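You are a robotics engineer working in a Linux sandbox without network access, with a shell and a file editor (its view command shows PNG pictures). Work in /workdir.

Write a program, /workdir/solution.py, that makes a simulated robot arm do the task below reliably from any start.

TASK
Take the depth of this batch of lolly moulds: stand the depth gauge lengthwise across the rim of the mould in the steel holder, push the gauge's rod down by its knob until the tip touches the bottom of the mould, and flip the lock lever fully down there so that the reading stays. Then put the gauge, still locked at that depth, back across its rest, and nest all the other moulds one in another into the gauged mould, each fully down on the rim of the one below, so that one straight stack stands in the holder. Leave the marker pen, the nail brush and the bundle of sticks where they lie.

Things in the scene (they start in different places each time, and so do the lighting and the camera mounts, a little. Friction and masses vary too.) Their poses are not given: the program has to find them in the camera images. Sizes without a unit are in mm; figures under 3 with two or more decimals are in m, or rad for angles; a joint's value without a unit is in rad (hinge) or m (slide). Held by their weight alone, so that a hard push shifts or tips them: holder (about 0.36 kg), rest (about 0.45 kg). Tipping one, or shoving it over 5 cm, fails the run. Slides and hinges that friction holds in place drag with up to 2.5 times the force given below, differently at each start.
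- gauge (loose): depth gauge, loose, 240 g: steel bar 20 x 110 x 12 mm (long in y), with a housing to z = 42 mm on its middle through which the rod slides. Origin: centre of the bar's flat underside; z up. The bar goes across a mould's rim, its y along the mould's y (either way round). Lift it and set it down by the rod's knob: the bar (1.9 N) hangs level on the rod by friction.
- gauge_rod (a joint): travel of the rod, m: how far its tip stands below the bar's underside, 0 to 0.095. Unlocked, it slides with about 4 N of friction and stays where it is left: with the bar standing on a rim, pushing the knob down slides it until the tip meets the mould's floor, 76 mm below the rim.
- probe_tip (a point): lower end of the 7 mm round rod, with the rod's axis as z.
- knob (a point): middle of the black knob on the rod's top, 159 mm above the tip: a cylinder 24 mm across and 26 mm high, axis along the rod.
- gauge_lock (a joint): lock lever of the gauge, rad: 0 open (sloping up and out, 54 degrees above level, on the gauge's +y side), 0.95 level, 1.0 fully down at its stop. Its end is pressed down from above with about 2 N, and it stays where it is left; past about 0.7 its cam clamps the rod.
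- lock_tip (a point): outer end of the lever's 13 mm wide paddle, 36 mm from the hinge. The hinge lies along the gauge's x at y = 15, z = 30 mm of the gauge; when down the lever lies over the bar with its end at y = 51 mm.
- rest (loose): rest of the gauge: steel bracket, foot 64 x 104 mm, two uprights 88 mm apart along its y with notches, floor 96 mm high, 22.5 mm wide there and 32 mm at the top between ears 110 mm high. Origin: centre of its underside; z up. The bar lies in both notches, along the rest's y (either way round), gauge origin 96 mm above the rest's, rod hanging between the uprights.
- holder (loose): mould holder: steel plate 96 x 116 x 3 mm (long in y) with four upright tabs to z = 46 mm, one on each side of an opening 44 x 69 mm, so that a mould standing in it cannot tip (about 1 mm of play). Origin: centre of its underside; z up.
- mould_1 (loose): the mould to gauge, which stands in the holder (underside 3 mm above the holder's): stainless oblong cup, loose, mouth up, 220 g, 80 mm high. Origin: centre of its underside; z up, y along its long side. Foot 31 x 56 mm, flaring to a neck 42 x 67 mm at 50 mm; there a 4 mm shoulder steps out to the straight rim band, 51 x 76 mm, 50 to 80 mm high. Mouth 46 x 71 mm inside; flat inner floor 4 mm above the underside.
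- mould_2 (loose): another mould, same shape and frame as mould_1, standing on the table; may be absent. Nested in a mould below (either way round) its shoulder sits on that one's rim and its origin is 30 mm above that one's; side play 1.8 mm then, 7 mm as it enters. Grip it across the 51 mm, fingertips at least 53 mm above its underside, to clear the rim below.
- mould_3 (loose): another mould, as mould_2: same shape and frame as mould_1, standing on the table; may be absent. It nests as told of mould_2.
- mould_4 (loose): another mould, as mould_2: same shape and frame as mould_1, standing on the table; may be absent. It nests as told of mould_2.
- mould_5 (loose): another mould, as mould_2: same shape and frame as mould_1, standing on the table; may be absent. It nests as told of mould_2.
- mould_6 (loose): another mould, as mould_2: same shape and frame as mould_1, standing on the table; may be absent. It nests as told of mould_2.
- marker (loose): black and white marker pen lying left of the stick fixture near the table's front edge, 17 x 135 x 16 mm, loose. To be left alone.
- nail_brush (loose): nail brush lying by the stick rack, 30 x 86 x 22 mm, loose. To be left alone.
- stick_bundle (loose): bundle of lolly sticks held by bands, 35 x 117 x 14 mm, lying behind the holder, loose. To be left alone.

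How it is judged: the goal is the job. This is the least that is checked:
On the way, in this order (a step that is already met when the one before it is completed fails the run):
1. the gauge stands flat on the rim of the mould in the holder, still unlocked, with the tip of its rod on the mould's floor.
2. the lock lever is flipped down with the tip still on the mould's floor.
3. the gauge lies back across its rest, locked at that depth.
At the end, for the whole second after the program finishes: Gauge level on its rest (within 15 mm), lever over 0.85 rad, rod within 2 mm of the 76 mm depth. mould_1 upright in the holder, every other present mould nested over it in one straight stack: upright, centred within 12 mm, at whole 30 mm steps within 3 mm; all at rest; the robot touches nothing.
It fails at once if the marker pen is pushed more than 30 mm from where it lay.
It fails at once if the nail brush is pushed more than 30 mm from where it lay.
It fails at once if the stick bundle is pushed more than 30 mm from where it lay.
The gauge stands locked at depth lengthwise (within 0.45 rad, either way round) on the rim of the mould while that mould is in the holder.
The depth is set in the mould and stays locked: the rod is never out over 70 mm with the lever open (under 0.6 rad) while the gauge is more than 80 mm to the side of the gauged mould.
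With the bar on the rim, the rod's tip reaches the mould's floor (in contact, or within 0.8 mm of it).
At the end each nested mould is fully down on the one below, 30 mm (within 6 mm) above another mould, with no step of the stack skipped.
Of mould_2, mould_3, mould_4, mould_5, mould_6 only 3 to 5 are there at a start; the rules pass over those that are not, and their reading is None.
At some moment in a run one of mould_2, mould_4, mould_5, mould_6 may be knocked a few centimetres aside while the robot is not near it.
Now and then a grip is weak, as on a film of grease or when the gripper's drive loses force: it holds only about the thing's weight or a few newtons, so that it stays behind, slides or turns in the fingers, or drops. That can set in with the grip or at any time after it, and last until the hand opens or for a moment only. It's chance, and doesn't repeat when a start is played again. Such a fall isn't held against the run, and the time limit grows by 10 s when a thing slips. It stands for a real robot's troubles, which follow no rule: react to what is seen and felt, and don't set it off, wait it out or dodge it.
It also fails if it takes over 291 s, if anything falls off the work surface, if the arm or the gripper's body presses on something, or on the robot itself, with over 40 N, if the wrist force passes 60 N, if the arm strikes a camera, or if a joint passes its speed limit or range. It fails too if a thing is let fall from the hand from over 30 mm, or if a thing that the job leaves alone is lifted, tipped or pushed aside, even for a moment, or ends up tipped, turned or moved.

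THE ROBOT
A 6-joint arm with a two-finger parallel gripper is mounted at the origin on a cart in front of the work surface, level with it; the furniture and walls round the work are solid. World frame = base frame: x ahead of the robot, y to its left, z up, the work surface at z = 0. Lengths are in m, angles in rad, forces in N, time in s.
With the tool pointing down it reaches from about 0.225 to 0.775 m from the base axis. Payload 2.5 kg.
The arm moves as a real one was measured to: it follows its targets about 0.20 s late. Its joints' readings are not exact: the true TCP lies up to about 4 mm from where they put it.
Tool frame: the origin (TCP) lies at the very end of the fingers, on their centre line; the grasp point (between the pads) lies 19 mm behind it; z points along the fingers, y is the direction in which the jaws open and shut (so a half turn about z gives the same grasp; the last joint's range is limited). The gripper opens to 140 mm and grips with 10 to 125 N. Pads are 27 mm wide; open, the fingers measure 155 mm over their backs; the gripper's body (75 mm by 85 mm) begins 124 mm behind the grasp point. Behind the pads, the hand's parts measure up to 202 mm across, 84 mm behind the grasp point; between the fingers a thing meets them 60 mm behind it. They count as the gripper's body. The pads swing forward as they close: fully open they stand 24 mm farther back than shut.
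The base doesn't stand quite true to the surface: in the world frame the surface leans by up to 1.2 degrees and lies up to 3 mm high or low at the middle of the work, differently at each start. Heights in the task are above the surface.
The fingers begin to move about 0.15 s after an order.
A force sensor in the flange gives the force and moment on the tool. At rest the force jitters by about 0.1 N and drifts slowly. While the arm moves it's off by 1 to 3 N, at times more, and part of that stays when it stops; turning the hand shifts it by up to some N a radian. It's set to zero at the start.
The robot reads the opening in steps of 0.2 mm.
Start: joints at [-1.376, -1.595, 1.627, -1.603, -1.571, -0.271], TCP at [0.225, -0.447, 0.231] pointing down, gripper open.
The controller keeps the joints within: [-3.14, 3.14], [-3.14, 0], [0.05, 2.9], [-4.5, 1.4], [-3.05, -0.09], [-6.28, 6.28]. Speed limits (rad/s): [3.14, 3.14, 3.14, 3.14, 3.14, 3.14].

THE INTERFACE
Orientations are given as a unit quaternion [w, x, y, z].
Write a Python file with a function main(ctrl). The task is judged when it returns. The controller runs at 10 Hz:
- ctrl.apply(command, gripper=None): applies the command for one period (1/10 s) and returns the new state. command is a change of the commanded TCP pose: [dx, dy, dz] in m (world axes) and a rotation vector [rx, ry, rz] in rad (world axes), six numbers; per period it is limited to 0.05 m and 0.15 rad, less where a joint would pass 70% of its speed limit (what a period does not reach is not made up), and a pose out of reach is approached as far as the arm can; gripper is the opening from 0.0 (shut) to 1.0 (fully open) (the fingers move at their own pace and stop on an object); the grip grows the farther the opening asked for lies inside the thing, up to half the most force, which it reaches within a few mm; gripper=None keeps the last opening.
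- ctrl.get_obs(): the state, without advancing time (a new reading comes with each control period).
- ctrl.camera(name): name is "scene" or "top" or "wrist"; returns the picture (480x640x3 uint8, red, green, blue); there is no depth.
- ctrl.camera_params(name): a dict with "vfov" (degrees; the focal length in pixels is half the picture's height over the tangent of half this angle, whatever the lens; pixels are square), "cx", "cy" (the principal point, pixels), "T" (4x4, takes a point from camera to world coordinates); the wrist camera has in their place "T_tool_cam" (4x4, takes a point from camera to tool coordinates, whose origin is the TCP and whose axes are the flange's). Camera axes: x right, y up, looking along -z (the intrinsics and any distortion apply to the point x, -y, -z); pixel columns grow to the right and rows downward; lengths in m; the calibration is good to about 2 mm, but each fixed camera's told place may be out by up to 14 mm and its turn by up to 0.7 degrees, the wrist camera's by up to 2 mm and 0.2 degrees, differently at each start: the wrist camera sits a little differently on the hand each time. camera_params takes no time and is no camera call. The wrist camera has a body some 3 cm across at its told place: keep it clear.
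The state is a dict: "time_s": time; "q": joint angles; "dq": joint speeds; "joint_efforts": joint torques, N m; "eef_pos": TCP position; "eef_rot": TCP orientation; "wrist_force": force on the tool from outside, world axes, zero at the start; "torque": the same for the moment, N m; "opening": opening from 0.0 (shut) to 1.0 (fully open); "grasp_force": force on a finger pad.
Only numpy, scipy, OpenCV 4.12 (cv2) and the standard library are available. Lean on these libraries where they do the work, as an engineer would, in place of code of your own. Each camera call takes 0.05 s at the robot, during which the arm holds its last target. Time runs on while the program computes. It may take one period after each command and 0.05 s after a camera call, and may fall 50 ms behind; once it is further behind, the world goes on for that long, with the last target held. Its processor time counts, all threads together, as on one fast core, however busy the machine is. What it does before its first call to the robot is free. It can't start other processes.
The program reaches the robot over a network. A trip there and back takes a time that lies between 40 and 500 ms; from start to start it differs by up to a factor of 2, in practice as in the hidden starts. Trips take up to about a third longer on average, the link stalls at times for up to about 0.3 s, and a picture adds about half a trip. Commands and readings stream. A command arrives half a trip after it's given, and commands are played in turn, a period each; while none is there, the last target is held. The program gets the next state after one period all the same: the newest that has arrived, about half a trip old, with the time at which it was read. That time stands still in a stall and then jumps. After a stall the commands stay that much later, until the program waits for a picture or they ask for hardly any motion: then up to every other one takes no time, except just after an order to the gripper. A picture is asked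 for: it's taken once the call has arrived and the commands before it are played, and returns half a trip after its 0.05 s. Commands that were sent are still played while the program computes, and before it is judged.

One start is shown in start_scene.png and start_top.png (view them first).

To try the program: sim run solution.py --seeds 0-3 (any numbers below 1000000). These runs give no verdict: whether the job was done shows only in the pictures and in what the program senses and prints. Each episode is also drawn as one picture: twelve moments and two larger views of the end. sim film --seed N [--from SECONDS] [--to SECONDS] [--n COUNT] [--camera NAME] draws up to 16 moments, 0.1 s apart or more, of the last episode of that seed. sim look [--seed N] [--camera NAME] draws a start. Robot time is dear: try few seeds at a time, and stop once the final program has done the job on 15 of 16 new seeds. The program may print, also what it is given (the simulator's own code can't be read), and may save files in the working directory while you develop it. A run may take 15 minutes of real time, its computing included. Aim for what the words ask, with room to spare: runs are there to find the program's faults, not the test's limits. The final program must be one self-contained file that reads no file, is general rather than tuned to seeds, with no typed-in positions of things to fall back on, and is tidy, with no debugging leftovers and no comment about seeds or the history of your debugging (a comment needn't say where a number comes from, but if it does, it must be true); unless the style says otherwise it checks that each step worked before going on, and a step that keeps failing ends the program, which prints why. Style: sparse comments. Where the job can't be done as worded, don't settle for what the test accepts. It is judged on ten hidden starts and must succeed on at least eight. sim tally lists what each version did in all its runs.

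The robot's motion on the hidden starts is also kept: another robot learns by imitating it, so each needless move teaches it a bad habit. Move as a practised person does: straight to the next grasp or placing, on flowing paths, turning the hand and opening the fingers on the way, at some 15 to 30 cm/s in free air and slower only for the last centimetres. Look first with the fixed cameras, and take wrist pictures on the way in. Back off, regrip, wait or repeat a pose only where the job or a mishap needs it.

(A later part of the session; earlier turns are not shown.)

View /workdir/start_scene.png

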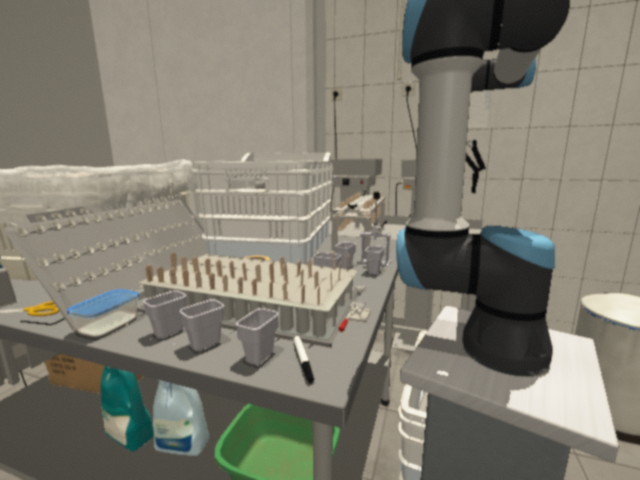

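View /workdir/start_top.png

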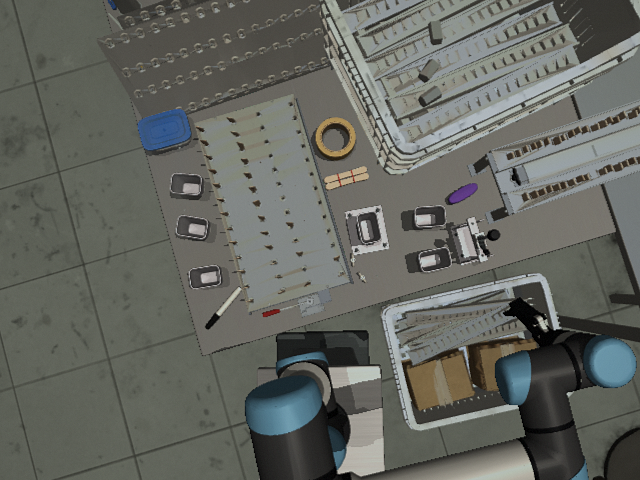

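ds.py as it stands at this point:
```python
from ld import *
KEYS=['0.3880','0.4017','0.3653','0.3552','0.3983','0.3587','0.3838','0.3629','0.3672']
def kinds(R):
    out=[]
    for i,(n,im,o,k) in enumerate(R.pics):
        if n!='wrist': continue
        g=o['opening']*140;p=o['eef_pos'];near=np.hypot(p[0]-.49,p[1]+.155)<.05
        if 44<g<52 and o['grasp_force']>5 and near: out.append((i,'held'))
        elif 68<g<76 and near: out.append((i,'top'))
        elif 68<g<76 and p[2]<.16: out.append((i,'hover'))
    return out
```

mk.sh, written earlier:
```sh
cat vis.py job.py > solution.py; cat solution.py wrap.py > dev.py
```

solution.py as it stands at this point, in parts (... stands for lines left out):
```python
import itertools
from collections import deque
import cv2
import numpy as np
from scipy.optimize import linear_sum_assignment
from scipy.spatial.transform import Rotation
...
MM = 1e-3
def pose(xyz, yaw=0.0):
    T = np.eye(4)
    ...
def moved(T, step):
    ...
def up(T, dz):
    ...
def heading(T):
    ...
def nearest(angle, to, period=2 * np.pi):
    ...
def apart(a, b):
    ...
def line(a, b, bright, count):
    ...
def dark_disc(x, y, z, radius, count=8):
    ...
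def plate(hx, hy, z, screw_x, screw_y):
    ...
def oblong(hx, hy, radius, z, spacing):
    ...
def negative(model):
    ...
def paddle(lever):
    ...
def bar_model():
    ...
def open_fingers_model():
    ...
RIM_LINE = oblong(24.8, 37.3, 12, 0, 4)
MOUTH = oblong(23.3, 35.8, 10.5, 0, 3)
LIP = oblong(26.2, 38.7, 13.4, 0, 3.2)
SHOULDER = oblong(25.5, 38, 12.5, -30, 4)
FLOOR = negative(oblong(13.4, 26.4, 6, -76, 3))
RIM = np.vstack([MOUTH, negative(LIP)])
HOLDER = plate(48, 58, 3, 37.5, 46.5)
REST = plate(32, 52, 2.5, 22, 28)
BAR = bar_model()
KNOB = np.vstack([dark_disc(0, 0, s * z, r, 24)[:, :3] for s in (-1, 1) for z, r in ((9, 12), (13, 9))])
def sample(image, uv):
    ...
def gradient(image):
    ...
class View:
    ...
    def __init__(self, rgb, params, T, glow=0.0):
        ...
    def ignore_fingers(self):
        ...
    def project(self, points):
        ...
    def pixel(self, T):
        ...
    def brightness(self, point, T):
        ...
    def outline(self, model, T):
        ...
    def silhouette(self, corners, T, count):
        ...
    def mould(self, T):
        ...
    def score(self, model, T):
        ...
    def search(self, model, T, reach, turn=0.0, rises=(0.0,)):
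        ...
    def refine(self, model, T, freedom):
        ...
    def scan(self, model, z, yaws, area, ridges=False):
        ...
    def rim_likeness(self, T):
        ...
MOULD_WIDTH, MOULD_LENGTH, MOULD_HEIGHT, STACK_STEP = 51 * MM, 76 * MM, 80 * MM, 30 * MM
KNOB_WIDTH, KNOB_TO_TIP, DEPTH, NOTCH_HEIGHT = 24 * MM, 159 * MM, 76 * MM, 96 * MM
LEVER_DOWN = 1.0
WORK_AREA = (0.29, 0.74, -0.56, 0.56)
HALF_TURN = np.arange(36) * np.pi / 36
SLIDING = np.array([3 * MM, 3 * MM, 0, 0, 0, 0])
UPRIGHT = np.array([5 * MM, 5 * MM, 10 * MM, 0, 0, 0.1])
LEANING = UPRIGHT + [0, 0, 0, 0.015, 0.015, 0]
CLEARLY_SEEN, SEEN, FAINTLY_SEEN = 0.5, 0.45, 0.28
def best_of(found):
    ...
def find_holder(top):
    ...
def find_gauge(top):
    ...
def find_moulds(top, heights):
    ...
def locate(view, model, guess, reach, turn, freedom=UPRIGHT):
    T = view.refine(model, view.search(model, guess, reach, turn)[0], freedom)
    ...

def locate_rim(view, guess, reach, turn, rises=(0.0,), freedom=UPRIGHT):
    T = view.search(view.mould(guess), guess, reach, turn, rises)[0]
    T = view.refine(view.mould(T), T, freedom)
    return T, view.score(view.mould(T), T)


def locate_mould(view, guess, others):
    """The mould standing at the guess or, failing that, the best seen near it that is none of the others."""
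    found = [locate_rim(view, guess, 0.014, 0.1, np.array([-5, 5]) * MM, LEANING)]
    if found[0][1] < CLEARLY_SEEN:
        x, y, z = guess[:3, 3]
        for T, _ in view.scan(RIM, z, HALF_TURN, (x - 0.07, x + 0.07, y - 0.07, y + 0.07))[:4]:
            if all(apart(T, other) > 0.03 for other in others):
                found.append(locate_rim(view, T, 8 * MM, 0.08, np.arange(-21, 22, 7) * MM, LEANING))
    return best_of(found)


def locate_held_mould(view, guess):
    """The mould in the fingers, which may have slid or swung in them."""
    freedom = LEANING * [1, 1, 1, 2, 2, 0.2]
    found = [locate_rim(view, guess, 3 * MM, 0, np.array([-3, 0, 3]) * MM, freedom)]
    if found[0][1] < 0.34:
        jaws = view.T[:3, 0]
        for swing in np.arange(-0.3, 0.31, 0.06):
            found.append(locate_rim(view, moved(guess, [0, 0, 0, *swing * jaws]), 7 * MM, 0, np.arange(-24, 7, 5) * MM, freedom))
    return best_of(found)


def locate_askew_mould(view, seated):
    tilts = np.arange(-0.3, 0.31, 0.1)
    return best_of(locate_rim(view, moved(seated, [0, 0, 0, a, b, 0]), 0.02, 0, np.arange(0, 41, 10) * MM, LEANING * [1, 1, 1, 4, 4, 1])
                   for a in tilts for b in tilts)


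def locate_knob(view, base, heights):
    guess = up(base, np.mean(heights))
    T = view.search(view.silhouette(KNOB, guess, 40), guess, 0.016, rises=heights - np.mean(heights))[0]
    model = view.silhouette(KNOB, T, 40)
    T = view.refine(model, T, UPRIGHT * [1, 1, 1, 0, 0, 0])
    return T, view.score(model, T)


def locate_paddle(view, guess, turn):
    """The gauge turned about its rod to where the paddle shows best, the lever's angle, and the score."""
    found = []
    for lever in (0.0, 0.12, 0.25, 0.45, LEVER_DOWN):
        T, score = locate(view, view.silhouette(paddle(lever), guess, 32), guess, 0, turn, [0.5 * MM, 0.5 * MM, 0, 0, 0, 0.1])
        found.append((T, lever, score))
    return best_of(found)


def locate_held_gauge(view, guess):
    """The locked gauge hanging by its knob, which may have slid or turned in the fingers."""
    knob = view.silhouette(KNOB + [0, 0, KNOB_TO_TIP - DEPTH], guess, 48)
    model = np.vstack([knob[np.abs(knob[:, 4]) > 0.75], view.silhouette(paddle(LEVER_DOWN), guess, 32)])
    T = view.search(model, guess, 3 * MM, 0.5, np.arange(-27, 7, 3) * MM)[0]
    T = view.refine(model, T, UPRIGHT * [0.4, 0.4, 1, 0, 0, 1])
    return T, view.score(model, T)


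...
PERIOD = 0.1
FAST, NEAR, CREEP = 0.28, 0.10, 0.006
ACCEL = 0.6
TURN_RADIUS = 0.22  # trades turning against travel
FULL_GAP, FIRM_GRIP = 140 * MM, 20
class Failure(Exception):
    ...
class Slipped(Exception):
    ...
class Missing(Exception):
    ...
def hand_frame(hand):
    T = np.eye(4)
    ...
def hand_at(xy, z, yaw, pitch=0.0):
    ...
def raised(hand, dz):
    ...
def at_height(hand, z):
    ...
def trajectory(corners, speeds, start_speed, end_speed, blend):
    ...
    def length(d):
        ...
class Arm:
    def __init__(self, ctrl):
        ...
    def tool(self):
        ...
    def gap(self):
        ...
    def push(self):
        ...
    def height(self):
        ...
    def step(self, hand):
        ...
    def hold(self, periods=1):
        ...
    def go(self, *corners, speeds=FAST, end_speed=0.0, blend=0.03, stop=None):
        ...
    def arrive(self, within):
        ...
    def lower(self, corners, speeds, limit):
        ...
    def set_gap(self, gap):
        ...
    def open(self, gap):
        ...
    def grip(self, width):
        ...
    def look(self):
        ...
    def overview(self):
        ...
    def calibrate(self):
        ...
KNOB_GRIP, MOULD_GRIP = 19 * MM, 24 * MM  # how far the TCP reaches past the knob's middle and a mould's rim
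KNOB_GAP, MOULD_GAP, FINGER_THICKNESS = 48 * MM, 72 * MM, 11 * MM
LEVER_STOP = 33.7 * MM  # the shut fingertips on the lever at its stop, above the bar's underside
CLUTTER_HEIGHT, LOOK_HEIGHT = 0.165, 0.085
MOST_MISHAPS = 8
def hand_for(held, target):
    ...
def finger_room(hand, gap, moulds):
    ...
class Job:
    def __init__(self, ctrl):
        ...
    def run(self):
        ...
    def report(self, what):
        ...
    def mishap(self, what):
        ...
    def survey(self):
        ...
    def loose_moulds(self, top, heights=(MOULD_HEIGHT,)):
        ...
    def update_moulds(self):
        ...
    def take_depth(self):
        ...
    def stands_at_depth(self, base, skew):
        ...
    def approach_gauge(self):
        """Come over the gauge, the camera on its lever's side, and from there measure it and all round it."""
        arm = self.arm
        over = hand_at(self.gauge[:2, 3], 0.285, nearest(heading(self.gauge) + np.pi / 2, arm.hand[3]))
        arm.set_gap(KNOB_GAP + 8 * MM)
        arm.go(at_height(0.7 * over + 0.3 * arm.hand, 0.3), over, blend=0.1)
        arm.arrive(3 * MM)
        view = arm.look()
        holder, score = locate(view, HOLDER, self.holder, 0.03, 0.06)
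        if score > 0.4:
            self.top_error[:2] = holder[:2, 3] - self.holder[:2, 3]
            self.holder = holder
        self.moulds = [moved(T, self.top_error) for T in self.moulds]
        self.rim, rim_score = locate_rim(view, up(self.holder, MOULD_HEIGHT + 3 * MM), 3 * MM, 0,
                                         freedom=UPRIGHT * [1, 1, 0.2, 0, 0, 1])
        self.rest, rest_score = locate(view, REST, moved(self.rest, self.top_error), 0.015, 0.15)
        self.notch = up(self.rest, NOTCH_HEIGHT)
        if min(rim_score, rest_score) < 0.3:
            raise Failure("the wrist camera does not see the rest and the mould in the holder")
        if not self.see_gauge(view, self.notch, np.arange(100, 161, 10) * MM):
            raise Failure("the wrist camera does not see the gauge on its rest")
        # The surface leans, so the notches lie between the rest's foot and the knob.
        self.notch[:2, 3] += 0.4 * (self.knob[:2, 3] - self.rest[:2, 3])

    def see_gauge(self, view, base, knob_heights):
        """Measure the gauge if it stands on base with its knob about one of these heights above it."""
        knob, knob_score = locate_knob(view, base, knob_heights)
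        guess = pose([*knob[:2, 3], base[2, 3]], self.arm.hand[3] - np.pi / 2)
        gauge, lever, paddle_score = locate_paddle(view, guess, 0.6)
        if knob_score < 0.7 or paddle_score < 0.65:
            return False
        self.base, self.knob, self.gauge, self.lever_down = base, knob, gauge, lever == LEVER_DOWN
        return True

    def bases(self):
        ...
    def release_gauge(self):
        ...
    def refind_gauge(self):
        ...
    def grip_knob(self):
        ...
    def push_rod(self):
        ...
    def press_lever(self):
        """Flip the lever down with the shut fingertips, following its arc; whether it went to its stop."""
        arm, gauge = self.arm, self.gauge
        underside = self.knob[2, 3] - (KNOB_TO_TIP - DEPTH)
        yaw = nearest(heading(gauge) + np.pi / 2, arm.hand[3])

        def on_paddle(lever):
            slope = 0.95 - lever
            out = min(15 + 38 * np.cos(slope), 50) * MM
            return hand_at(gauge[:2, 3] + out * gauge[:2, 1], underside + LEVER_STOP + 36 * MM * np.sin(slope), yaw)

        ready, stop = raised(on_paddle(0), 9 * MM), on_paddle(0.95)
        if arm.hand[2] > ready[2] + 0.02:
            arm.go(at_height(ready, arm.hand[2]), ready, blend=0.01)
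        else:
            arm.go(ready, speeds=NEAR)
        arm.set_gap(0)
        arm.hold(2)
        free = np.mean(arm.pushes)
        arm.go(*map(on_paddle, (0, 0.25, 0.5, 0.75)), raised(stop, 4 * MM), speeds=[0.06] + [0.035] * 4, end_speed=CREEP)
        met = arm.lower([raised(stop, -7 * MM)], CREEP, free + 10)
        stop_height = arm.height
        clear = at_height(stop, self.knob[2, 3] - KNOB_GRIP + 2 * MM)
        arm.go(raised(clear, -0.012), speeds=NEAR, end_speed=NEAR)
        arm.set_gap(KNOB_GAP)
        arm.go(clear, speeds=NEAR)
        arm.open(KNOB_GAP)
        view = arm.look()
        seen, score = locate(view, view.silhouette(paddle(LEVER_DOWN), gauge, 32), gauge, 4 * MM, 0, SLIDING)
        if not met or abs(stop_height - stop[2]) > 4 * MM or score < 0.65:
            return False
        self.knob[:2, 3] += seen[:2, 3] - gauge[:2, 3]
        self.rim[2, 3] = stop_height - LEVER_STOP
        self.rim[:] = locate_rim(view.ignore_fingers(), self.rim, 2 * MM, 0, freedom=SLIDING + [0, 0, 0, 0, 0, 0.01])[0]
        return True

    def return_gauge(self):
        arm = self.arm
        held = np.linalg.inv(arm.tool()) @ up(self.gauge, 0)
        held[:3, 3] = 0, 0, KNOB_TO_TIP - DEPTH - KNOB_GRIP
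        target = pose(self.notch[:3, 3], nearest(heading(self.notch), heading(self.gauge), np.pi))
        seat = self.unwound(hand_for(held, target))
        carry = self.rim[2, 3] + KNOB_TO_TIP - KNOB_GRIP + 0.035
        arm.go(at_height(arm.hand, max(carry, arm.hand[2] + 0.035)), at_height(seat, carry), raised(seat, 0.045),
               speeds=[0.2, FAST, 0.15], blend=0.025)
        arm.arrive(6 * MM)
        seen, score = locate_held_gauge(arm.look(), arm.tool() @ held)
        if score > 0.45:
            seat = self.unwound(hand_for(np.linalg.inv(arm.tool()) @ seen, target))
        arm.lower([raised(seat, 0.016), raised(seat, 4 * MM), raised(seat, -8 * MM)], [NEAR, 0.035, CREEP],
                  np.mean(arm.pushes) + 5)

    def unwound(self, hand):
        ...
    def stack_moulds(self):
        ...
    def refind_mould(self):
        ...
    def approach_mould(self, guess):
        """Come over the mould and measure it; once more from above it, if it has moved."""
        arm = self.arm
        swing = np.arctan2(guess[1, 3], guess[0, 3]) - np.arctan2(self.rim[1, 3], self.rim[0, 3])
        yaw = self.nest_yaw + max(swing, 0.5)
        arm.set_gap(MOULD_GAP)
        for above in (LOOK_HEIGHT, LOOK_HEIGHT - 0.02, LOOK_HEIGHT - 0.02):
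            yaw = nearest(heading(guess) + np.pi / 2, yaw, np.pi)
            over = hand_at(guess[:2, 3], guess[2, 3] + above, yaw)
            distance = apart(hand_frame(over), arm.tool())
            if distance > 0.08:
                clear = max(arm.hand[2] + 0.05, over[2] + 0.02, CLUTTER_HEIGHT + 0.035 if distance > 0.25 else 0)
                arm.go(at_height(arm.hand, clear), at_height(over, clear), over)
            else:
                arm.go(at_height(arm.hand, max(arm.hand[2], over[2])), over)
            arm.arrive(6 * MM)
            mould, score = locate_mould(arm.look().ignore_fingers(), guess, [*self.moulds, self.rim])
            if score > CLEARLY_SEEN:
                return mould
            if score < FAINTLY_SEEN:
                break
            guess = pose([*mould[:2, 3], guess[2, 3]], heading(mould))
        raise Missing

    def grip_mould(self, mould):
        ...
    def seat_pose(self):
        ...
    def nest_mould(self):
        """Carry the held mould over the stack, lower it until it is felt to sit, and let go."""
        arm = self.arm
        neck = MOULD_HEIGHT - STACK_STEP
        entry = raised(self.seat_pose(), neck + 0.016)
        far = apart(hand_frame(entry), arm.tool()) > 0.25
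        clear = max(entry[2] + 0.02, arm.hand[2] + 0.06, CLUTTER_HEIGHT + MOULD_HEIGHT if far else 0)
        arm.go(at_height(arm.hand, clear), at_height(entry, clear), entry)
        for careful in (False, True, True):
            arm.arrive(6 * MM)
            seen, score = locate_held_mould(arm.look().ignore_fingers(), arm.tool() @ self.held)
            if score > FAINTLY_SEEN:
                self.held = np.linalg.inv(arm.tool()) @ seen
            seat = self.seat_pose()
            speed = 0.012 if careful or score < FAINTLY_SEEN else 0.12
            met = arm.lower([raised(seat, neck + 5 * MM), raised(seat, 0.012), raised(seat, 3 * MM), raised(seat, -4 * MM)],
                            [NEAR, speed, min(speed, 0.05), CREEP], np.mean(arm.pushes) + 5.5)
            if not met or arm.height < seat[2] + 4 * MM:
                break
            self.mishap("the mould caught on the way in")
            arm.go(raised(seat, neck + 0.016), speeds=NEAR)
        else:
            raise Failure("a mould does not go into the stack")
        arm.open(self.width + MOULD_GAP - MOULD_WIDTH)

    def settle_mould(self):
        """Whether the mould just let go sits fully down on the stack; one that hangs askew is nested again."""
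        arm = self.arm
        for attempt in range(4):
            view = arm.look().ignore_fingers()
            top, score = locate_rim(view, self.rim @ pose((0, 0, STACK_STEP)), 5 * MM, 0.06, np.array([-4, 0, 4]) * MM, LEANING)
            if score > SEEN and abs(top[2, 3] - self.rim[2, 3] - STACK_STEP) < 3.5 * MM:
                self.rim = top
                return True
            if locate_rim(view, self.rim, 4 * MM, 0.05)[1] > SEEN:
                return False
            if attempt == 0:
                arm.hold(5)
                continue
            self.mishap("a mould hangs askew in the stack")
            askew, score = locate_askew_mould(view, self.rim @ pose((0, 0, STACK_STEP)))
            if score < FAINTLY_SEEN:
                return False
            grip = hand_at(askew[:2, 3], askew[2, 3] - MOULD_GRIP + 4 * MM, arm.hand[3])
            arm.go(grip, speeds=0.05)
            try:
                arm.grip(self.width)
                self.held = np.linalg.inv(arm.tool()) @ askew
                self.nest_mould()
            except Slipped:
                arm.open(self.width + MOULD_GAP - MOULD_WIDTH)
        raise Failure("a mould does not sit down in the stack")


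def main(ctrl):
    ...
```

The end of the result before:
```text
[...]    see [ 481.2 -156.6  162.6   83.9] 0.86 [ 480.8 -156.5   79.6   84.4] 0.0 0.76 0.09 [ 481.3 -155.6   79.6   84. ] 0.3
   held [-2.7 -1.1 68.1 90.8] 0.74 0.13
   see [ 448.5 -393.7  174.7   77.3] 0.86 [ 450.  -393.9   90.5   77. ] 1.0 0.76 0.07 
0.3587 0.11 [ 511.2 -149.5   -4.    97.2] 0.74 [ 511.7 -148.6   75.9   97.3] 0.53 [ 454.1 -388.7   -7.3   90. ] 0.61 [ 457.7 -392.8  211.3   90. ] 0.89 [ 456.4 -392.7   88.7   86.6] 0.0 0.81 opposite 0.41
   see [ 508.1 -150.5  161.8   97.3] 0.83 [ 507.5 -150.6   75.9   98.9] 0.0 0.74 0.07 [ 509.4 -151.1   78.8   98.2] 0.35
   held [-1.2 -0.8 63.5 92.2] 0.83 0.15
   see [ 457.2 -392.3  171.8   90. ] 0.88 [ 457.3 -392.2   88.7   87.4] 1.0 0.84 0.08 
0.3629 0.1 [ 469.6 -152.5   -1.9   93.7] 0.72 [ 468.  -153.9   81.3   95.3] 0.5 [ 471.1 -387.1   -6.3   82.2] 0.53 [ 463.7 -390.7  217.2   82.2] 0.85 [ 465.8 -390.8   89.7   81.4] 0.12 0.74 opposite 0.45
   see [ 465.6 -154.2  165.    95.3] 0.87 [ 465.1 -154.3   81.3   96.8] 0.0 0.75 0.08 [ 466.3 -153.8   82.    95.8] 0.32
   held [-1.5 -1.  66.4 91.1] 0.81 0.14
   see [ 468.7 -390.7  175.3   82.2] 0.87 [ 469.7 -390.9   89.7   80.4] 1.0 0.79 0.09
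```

```bash
cd /workdir; cat > t.py <<'E'
from ds import *
r=[]
for key,x,y,z,a in [('0.4017',498.7,-145.2,82.9,104.5),('0.3587',510.8,-150.8,80.5,98.2),('0.3629',468,-154.4,82.6,95.1)]:
    R=Run(key);rim=pose(np.array([x,y,z])*MM,np.radians(a));v=R.view(3);K=up(rim,.083)
    r.append(R.draw(3,[(RIM,rim),(v.silhouette(KNOB,K,40),K),(v.silhouette(paddle(.05),rim,30),rim),(BAR,rim)],70,5))
    print(fmt(R.tool(3)),fmt(v.refine(RIM,rim,SLIDING)),fmt(v.ignore_fingers().refine(RIM,rim,SLIDING)))
grid(r,3)
E
python3 t.py
```

View /workdir/m.png

```text
[ 498.6 -145.3  146.7 -165.5] [ 497.4 -146.3   82.9  104.5] [ 497.4 -146.3   82.9  104.5]
[ 510.6 -150.8  138.6 -171.7] [ 510.5 -151.1   80.5   98.2] [ 509.  -151.2   80.5   98.2]
[ 467.9 -154.4  142.1 -174.9] [ 466.4 -154.5   82.6   95.1] [ 466.1 -154.4   82.6   95.1]
```

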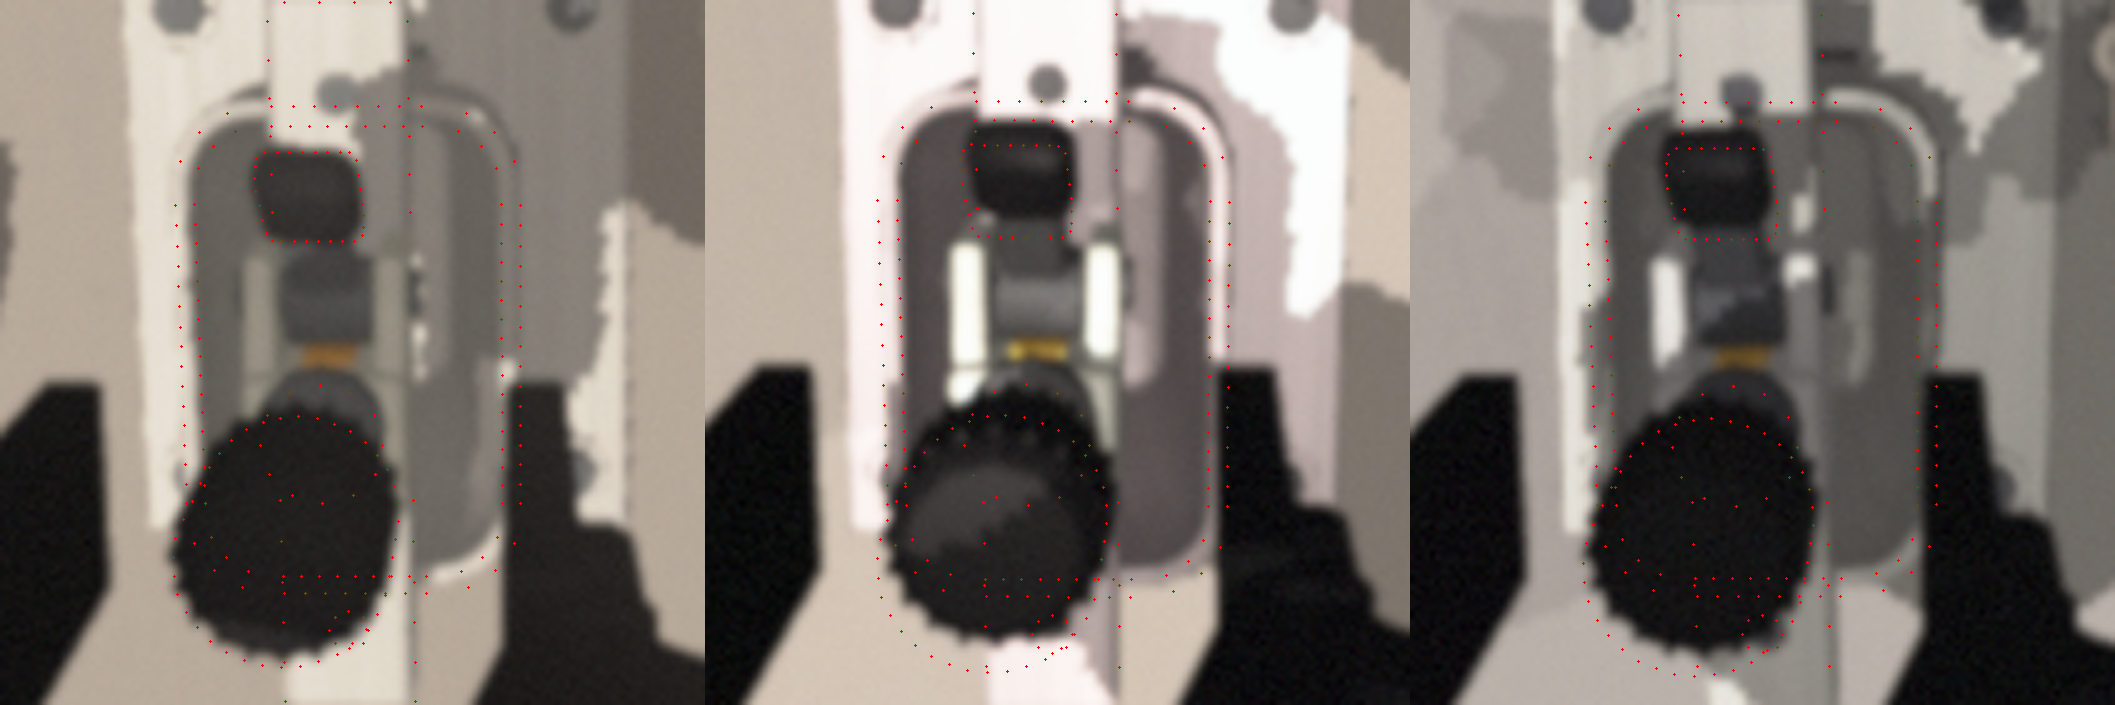

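```bash
cd /workdir; python3 - <<'E'
j=open('job.py').read()
j=j.replace('''        self.rim, rim_score = locate_rim(view, up(self.holder, MOULD_HEIGHT + 3 * MM), 3 * MM, 0,
                                         freedom=UPRIGHT * [1, 1, 0.2, 0, 0, 1])
''','''        self.rim, rim_score = locate(view, RIM, up(self.holder, MOULD_HEIGHT + 4 * MM), 3 * MM, 0, SLIDING)
''')
j=j.replace('''locate_rim(view.ignore_fingers(), self.rim, 2 * MM, 0, freedom=SLIDING + [0, 0, 0, 0, 0, 0.01])[0]''','''locate(view.ignore_fingers(), RIM, self.rim, 2 * MM, 0, SLIDING + [0, 0, 0, 0, 0, 0.01])[0]''')
j=j.replace("knob_score < 0.7 or paddle_score < 0.65","knob_score < 0.65 or paddle_score < 0.57").replace("> 4 * MM or score < 0.65","> 4 * MM or score < 0.57").replace("@ up(self.gauge, 0)","@ self.gauge")
open('job.py','w').write(j)
E
cat >> wrap.py <<'E'

def _f(x):
    if getattr(x,'shape',0)==(4,4): return str(np.r_[x[:3,3]*1e3,np.degrees(heading(x))].round(1))
    if isinstance(x,(tuple,list)): return ' '.join(map(_f,x))
    return f'{x:.3f}' if isinstance(x,(float,np.floating)) else str(x)
def _trace(name):
    fn=globals()[name]
    def g(*a,**k):
        r=fn(*a,**k); print('      ',name[7:],_f(r), ('moved %.0f'%(1e3*np.linalg.norm(r[0][:3,3]-a[1][:3,3]))) if name in('locate_mould','locate_held_mould','locate_held_gauge') else ''); return r
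    globals()[name]=g
for _n in ('locate_knob','locate_paddle','locate_held_gauge','locate_mould','locate_held_mould','locate_askew_mould'): _trace(_n)
_lower=Arm.lower
def _lw(s,c,sp,lim):
    r=_lower(s,c,sp,lim); print(f"       lower {r} z={s.height*1e3:.1f} over_end={(s.height-c[-1][2])*1e3:.1f} F={s.push:.0f} grasp={s.obs['grasp_force']:.0f}"); return r
Arm.lower=_lw
_settle=Job.settle_mould
def _st(s):
    a=s.rim.copy();r=_settle(s); print('       top',_f(s.rim),((s.rim-a)[:3,3]*1e3).round(1)); return r
Job.settle_mould=_st
E
sh mk.sh; time sim run dev.py --seeds 3,9,10,11,12,13,14,15
```

```text
seed 3: ran (66.03 s, 1.45 s of it while the program computed)
  peaks (forces smoothed over 0.04 s; joint_speed as a share of its limit): {'wrist_N': 26.26, 'joint_speed': 0.47}
  printed:
    key 0.3552_-0.0411
      0.0 s: found the gauge, the holder and 4 loose moulds
           knob [ 444.7 -393.1  219.8   77.2] 0.887 
           paddle [ 444.8 -393.1   90.2   76.3] 0.000 0.702 
           lower False z=160.8 over_end=11.8 F=4 grasp=62
           lower True z=142.7 over_end=9.7 F=24 grasp=64
           knob [ 481.9 -156.2  162.6   83.8] 0.862 
           paddle [ 481.4 -156.1   79.    85.1] 0.000 0.753 
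           lower True z=113.2 over_end=7.0 F=18 grasp=9
           held_gauge [ 447.2 -393.3  131.9   76.5] 0.740 moved 4
           lower True z=154.9 over_end=4.7 F=5 grasp=62
           knob [ 445.7 -392.7  175.    77.2] 0.865 
           paddle [ 447.  -393.    90.2   77.1] 1.000 0.753 
     21.0 s: the gauge lies on its rest, locked at the mould's depth
           mould [ 528.5 -286.4   76.4   -2.1] 0.631 moved 5
           held_mould [ 481.2 -155.2  176.5  -96.6] 0.389 moved 0
           lower True z=86.4 over_end=4.8 F=8 grasp=63
           top [ 480.  -155.4  110.3   84. ] [-1.4  0.5 30.8]
     30.2 s: mould 1 is nested
           mould [386.8 271.6  76.6 170.4] 0.614 moved 5
           held_mould [ 478.9 -154.5  207.2   83.7] 0.387 moved 0
           lower True z=116.4 over_end=3.4 F=19 grasp=64
           top [ 479.3 -155.1  139.9   84.1] [-0.7  0.3 29.6]
     41.1 s: mould 2 is nested
           mould [508.1 317.9  80.    6.8] 0.605 moved 4
           held_mould [ 478.3 -154.1  236.3  -96.2] 0.376 moved 0
           lower True z=146.6 over_end=3.8 F=14 grasp=64
           top [ 478.7 -154.5  169.1   83.7] [-0.5  0.6 29.2]
     51.8 s: mould 3 is nested
           mould [612.1 387.7  82.7   8.8] 0.603 moved 6
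           held_mould [ 477.7 -153.6  264.8  -96.3] 0.377 moved 1
           lower True z=176.0 over_end=3.6 F=14 grasp=65
           top [ 478.3 -154.2  199.    83.4] [-0.4  0.3 29.9]
     63.4 s: mould 4 is nested
    Done.
seed 9: ran (71.34 s, 1.42 s of it while the program computed)
  peaks (forces smoothed over 0.04 s; joint_speed as a share of its limit): {'wrist_N': 55.93, 'joint_speed': 0.5}
  printed:
    key 0.3809_-0.0151
      0.0 s: found the gauge, the holder and 4 loose moulds
           knob [ 479.7 -393.8  250.8   97.6] 0.879 
           paddle [ 480.4 -393.6   97.5  100.9] 0.120 0.670 
           lower False z=163.2 over_end=11.4 F=6 grasp=62
           lower True z=149.3 over_end=13.5 F=24 grasp=64
           knob [ 478.6 -157.5  168.   105.8] 0.815 
           paddle [ 478.2 -157.6   81.8  104.6] 0.000 0.735 
           lower True z=117.5 over_end=5.8 F=19 grasp=10
           held_gauge [ 479.4 -395.1  143.8   97.2] 0.762 moved 2
           lower True z=163.7 over_end=11.4 F=7 grasp=62
           knob [ 481.4 -395.   182.2   97.6] 0.821 
           paddle [ 481.4 -395.    97.5   97.9] 1.000 0.815 
     19.1 s: the gauge lies on its rest, locked at the mould's depth
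           mould [ 409.  -283.9   81.3    7.5] 0.688 moved 2
           held_mould [ 480.2 -158.6  180.7  -73.3] 0.528 moved 0
           lower True z=94.7 over_end=8.4 F=46 grasp=74
     27.4 s: the mould caught on the way in
           held_mould [ 480.  -158.2  173.5  -73.5] 0.453 moved 6
           lower True z=95.0 over_end=2.9 F=18 grasp=71
           top [ 479.8 -157.7  113.9  106.2] [-0.4  0.4 30.1]
     34.9 s: mould 1 is nested
           mould [396.4 278.8  78.5 170. ] 0.697 moved 4
           held_mould [ 480.6 -158.   209.5  106.2] 0.487 moved 1
           lower True z=120.6 over_end=2.7 F=8 grasp=63
           top [ 479.3 -157.6  144.1  106.5] [-0.5  0.1 30.2]
     46.0 s: mould 2 is nested
           mould [507.9 306.4  76.3   7.8] 0.691 moved 6
           held_mould [ 479.9 -157.9  241.   -73.5] 0.472 moved 1
           lower True z=149.4 over_end=2.8 F=9 grasp=64
           top [ 478.6 -157.4  174.   106.9] [-0.7  0.2 29.9]
     57.1 s: mould 3 is nested
           mould [578.8 344.1  75.   15.4] 0.691 moved 6
           held_mould [ 479.1 -157.7  271.6  -73.1] 0.475 moved 1
           lower True z=178.9 over_end=3.0 F=7 grasp=64
           top [ 478.2 -157.2  204.1  107.4] [-0.5  0.2 30.1]
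     68.8 s: mould 4 is nested
    Done.
seed 10: ran (57.98 s, 1.11 s of it while the program computed)
  peaks (forces smoothed over 0.04 s; joint_speed as a share of its limit): {'wrist_N': 28.44, 'joint_speed': 0.47}
  printed:
    key 0.3917_-0.0453
      0.0 s: found the gauge, the holder and 3 loose moulds
           knob [ 490.6 -399.4  232.5   80. ] 0.903 
           paddle [ 490.5 -399.4   91.6   81.2] 0.120 0.805 
           lower False z=166.5 over_end=15.4 F=8 grasp=62
           lower True z=147.4 over_end=12.3 F=22 grasp=63
           knob [ 500.3 -152.3  167.5  103.6] 0.870 
           paddle [ 500.9 -152.1   81.1  104.6] 0.120 0.796 
           lower True z=117.8 over_end=6.5 F=18 grasp=9
           held_gauge [ 487.8 -398.4  137.6   79.7] 0.811 moved 0
           lower True z=160.0 over_end=12.6 F=9 grasp=62
           knob [ 488.7 -399.3  177.8   80. ] 0.901 
           paddle [ 488.6 -399.2   91.6   80.2] 1.000 0.853 
     20.5 s: the gauge lies on its rest, locked at the mould's depth
           mould [537.7 284.2  82.6   7.3] 0.649 moved 5
           held_mould [ 501.7 -152.5  180.9  -76. ] 0.424 moved 1
           lower True z=89.1 over_end=2.9 F=17 grasp=65
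           top [ 502.4 -152.4  113.9  104. ] [ 0.4 -0.1 29.8]
     32.7 s: mould 1 is nested
           mould [388.  279.2  84.5   4.9] 0.670 moved 6
           held_mould [ 502.5 -152.6  210.3  -76. ] 0.429 moved 0
           lower True z=119.6 over_end=2.7 F=10 grasp=63
           top [ 502.5 -152.5  143.9  104. ] [ 0.1 -0.1 30. ]
     44.1 s: mould 2 is nested
           mould [621.6 311.   82.3 174.2] 0.670 moved 5
           held_mould [ 502.4 -152.8  240.3  103.8] 0.422 moved 1
           lower True z=148.8 over_end=3.1 F=16 grasp=65
           top [ 502.7 -152.8  174.   104.2] [ 0.2 -0.3 30.1]
     55.4 s: mould 3 is nested
    Done.
seed 11: ran (67.4 s, 1.67 s of it while the program computed)
  peaks (forces smoothed over 0.04 s; joint_speed as a share of its limit): {'wrist_N': 24.17, 'joint_speed': 0.47}
  printed:
    key 0.3433_-0.0175
      0.0 s: found the gauge, the holder and 4 loose moulds
           knob [ 454.3 -388.7  226.3   77.7] 0.877 
           paddle [ 455.  -388.8   98.1   78.5] 0.120 0.835 
           lower False z=165.1 over_end=12.2 F=7 grasp=62
           lower True z=141.8 over_end=4.8 F=23 grasp=63
           knob [ 491.4 -140.6  162.6   84.8] 0.854 
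           paddle [ 491.8 -140.7   83.    84. ] 0.120 0.802 
           lower True z=114.9 over_end=8.7 F=17 grasp=9
           held_gauge [ 455.2 -389.1  142.9   78.5] 0.824 moved 2
           lower True z=158.3 over_end=3.4 F=7 grasp=62
           knob [ 453.4 -387.8  178.7   77.7] 0.876 
           paddle [ 453.5 -387.7   98.1   77.5] 1.000 0.801 
     22.4 s: the gauge lies on its rest, locked at the mould's depth
           mould [ 524.7 -269.5   78.3  174.1] 0.704 moved 5
           held_mould [ 490.6 -139.   178.2   85.6] 0.457 moved 1
           lower True z=86.7 over_end=3.6 F=15 grasp=64
           top [ 489.7 -139.2  111.4   85.9] [-1.5  0.3 30.1]
     32.2 s: mould 1 is nested
           mould [ 419.2 -283.6   76.8  177.1] 0.702 moved 5
           held_mould [ 489.  -138.7  209.4   85.9] 0.448 moved 1
           lower True z=116.2 over_end=3.5 F=13 grasp=64
           top [ 488.8 -138.9  141.4   85.8] [-1.   0.3 30. ]
     42.2 s: mould 2 is nested
           mould [387.8 264.2  73.8   4.1] 0.704 moved 7
           held_mould [ 487.5 -138.2  238.7  -94.2] 0.450 moved 1
           lower True z=146.9 over_end=4.5 F=12 grasp=64
           top [ 488.8 -138.6  171.4   85.6] [ 0.1  0.3 30.1]
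     53.3 s: mould 3 is nested
           mould [542.5 313.   74.7 178.9] 0.697 moved 6
           held_mould [ 487.6 -138.   269.2   85.5] 0.468 moved 2
           lower True z=176.3 over_end=3.4 F=13 grasp=64
           top [ 488.2 -138.4  201.3   85.6] [-0.7  0.2 29.9]
     64.7 s: mould 4 is nested
    Done.
seed 12: ran (141.21 s, 7.22 s of it while the program computed)
  peaks (forces smoothed over 0.04 s; joint_speed as a share of its limit): {'wrist_N': 26.22, 'joint_speed': 0.5}
  printed:
    key 0.3388_-0.0178
      0.0 s: found the gauge, the holder and 5 loose moulds
           knob [ 474.1 -384.3  237.3   93.3] 0.898 
           paddle [ 472.8 -384.4  103.8   93.7] 0.000 0.770 
           lower False z=168.3 over_end=11.4 F=6 grasp=62
           lower True z=143.8 over_end=3.8 F=24 grasp=64
           knob [ 506.9 -137.6  168.1  105.6] 0.853 
           paddle [ 506.3 -137.6   86.   105.5] 0.000 0.812 
           lower True z=119.5 over_end=7.7 F=16 grasp=8
           held_gauge [ 476.  -386.2  147.2   93.6] 0.826 moved 2
           lower True z=164.5 over_end=2.5 F=7 grasp=62
           knob [ 475.4 -384.5  183.2   93.3] 0.857 
           paddle [ 475.4 -384.4  103.8   93.8] 1.000 0.808 
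     22.1 s: the gauge lies on its rest, locked at the mould's depth
           mould [ 529.9 -287.3   84.2    8.5] 0.699 moved 4
           held_mould [ 507.5 -135.2  182.8  -74.5] 0.459 moved 1
           lower True z=91.9 over_end=4.4 F=17 grasp=64
           top [ 507.2 -135.2  116.7  105.6] [-0.8  0.6 30.9]
     31.9 s: mould 1 is nested
           mould [ 411.  -288.4   82.3    3.5] 0.708 moved 2
           held_mould [ 506.6 -134.7  213.7  -74.5] 0.477 moved 1
           lower True z=121.8 over_end=3.2 F=7 grasp=60
           top [ 506.2 -134.8  146.8  105.7] [-1.   0.4 30.1]
     41.8 s: mould 2 is nested
           mould [515.3 291.7  78.4   6.8] 0.691 moved 6
           held_mould [ 505.2 -134.4  244.5  -74.5] 0.475 moved 1
           lower True z=151.6 over_end=3.1 F=15 grasp=64
           top [ 505.5 -134.4  176.9  106. ] [-0.7  0.5 30.1]
     52.9 s: mould 3 is nested
           mould [411.3 225.   99.2 105.2] 0.232 moved 56
     56.3 s: a mould is not where it stood
           mould [616.9 280.4 211.3  80.6] 0.317 moved 24
           mould [664.8 271.6 192.1 103.4] 0.263 moved 53
     67.3 s: a mould is not where it stood
           mould [617.  280.4 210.6  80.4] 0.314 moved 24
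           mould [666.3 271.2 186.1 103.3] 0.263 moved 56
     78.5 s: a mould is not where it stood
           mould [616.9 280.3 211.   80.3] 0.315 moved 24
           mould [661.9 272.7 206.3 103.2] 0.255 moved 46
     89.2 s: a mould is not where it stood
           mould [616.9 280.3 211.1  80.3] 0.314 moved 24
           mould [631.2 259.7 236.9 101.9] 0.230 moved 35
    100.5 s: a mould is not where it stood
           mould [615.7 278.1 226.1  80.3] 0.304 moved 26
           mould [664.3 270.7 193.3 103.3] 0.259 moved 53
    111.3 s: a mould is not where it stood
           mould [616.9 280.2 211.5  80.3] 0.314 moved 24
           mould [666.1 271.  186.3 103.2] 0.257 moved 56
    122.3 s: a mould is not where it stood
           mould [616.6 314.5  80.3 169.7] 0.704 moved 6
           held_mould [ 504.4 -133.8  273.5  105.9] 0.478 moved 1
           lower True z=181.7 over_end=3.3 F=12 grasp=65
           top [ 504.7 -133.7  207.   106.2] [-0.8  0.6 30.1]
    139.5 s: mould 4 is nested
    Stopped: 4 moulds are nested, but another is lost or does not stand upright.
seed 13: ran (70.24 s, 1.39 s of it while the program computed)
  peaks (forces smoothed over 0.04 s; joint_speed as a share of its limit): {'wrist_N': 31.31, 'joint_speed': 0.49}
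  printed:
    key 0.3990_-0.0448
      0.0 s: found the gauge, the holder and 4 loose moulds
           knob [ 461.8 -386.6  223.4   98.5] 0.871 
           paddle [ 463.5 -386.2   99.6   98.2] 0.120 0.717 
           lower False z=172.0 over_end=16.8 F=6 grasp=62
           lower True z=150.5 over_end=12.9 F=23 grasp=63
           knob [ 496.2 -148.7  167.1   94.4] 0.856 
           paddle [ 496.  -148.6   83.6   94.9] 0.000 0.781 
           lower True z=117.1 over_end=6.3 F=11 grasp=5
           held_gauge [ 461.8 -386.3  145.    98.3] 0.798 moved 0
           lower True z=160.8 over_end=5.1 F=7 grasp=62
           knob [ 461.9 -386.8  180.9   98.5] 0.869 
           paddle [ 461.8 -386.7   99.6   97.9] 1.000 0.797 
     21.1 s: the gauge lies on its rest, locked at the mould's depth
           mould [ 535.8 -283.1   78.8    5.6] 0.666 moved 2
           held_mould [ 497.5 -148.1  180.4  -85.4] 0.391 moved 0
           lower True z=89.2 over_end=3.5 F=16 grasp=64
           top [ 497.5 -148.1  113.8   94.6] [-0.2 -0.2 30.4]
     31.2 s: mould 1 is nested
           mould [ 418.6 -290.6   79.2   12.7] 0.648 moved 1
           held_mould [ 498.  -148.3  210.5  -85.6] 0.395 moved 1
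           lower True z=118.6 over_end=2.8 F=12 grasp=63
           top [ 496.8 -148.2  144.    94.6] [-0.7 -0.1 30.3]
     41.8 s: mould 2 is nested
           mould [506.9 295.2  81.5  10.3] 0.634 moved 5
           held_mould [ 497.1 -148.3  241.5  -85.6] 0.405 moved 1
           lower True z=148.6 over_end=2.6 F=12 grasp=64
           top [ 496.4 -148.5  173.8   95.2] [-0.5 -0.3 29.7]
     53.1 s: mould 3 is nested
           mould [624.3 312.1  80.5 174.2] 0.655 moved 5
     58.5 s: a mould slipped: the fingers closed on nothing
           mould [624.8 312.   82.9 174.3] 0.656 moved 2
           held_mould [ 496.7 -148.8  268.4   95. ] 0.401 moved 1
           lower True z=180.4 over_end=3.0 F=11 grasp=65
           top [ 496.  -148.8  204.    95.5] [-0.3 -0.3 30.2]
     67.6 s: mould 4 is nested
    Done.
seed 14: ran (60.12 s, 1.32 s of it while the program computed)
  peaks (forces smoothed over 0.04 s; joint_speed as a share of its limit): {'wrist_N': 25.41, 'joint_speed': 0.51}
  printed:
    key 0.3431_-0.0116
      0.0 s: found the gauge, the holder and 3 loose moulds
           knob [ 476.3 -392.6  234.3  100.7] 0.872 
           paddle [ 477.7 -392.2   97.9  103.4] 0.120 0.672 
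           lower False z=164.9 over_end=12.1 F=6 grasp=62
           lower True z=147.1 over_end=10.3 F=21 grasp=63
           knob [ 493.2 -157.8  170.   103.3] 0.814 
           paddle [ 493.1 -157.7   82.8  101.9] 0.000 0.729 
           lower True z=117.8 over_end=4.1 F=17 grasp=9
           held_gauge [ 477.9 -394.4  139.3  100.2] 0.779 moved 4
           lower True z=166.1 over_end=8.6 F=6 grasp=62
           knob [ 477.5 -393.7  184.   100.7] 0.840 
           paddle [ 478.5 -393.5   97.9  101.3] 1.000 0.846 
     21.2 s: the gauge lies on its rest, locked at the mould's depth
           mould [383.8 288.4  76.1 168.6] 0.674 moved 5
           held_mould [ 494.3 -157.7  181.3  102.9] 0.496 moved 1
           lower True z=90.1 over_end=3.8 F=3 grasp=26
           top [ 493.7 -157.7  115.2  103.6] [-1.   0.3 31.1]
     33.9 s: mould 1 is nested
           mould [514.7 312.3  78.4   6.7] 0.657 moved 4
           held_mould [ 493.2 -157.5  211.9  -76.7] 0.493 moved 0
           lower True z=120.7 over_end=2.7 F=3 grasp=27
           top [ 492.7 -157.2  144.8  103.6] [-0.9  0.5 29.7]
     45.5 s: mould 2 is nested
           mould [606.5 341.4  78.4 178.1] 0.567 moved 29
           held_mould [ 492.5 -156.9  241.2  103.4] 0.451 moved 0
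           lower True z=149.8 over_end=2.1 F=12 grasp=64
           top [ 491.9 -156.8  174.9  103.4] [-0.8  0.5 30.1]
     57.6 s: mould 3 is nested
    Done.
seed 15: ran (54.04 s, 1.43 s of it while the program computed)
  peaks (forces smoothed over 0.04 s; joint_speed as a share of its limit): {'wrist_N': 36.61, 'joint_speed': 0.48}
  printed:
    key 0.3607_-0.0645
      0.0 s: found the gauge, the holder and 3 loose moulds
           knob [ 474.9 -391.9  224.2   76.2] 0.860 
           paddle [ 475.2 -391.8   86.1   74.3] 0.120 0.745 
           lower False z=171.6 over_end=21.3 F=6 grasp=62
           lower True z=142.2 over_end=7.9 F=26 grasp=64
           knob [ 498.5 -142.6  160.9  109.1] 0.844 
           paddle [ 498.3 -142.5   80.3  111.6] 0.120 0.706 
           lower True z=113.0 over_end=8.4 F=11 grasp=6
           held_gauge [ 475.  -390.7  130.7   75.6] 0.808 moved 1
           lower True z=151.4 over_end=8.1 F=8 grasp=62
           knob [ 473.8 -391.   172.1   76.2] 0.864 
           paddle [ 474.7 -391.1   86.1   75.8] 1.000 0.804 
     21.1 s: the gauge lies on its rest, locked at the mould's depth
           mould [ 531.3 -271.9   73.7    7.5] 0.707 moved 9
           held_mould [ 497.4 -139.5  176.8  -70.7] 0.506 moved 1
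           lower True z=85.2 over_end=4.1 F=18 grasp=64
           top [ 497.5 -139.8  110.2  109.4] [-0.7 -0.3 30.9]
     30.9 s: mould 1 is nested
           mould [ 412.5 -282.4   73.1   10.8] 0.715 moved 10
           held_mould [ 496.6 -139.7  207.5  -70.7] 0.483 moved 1
           lower True z=115.5 over_end=3.3 F=18 grasp=64
           top [ 497.1 -140.1  140.   109.2] [-0.4 -0.3 29.8]
     40.8 s: mould 2 is nested
           mould [540.6 284.6  82.2   2.3] 0.699 moved 7
           held_mould [ 496.1 -140.   237.8  -71. ] 0.484 moved 1
           lower True z=145.0 over_end=3.5 F=17 grasp=64
           top [ 496.7 -140.3  170.1  109.2] [-0.4 -0.2 30.1]
     51.5 s: mould 3 is nested
    Done.
seed 3 drawn, picture: /workdir/pics/film_34_3.png
seed 9 drawn, picture: /workdir/pics/film_34_9.png
seed 10 drawn, picture: /workdir/pics/film_34_10.png
seed 11 drawn, picture: /workdir/pics/film_34_11.png
seed 12 drawn, picture: /workdir/pics/film_34_12.png
seed 13 drawn, picture: /workdir/pics/film_34_13.png
seed 14 drawn, picture: /workdir/pics/film_34_14.png
seed 15 drawn, picture: /workdir/pics/film_34_15.png
8 run

real	8m6.279s
user	0m0.049s
sys	0m0.013s
```

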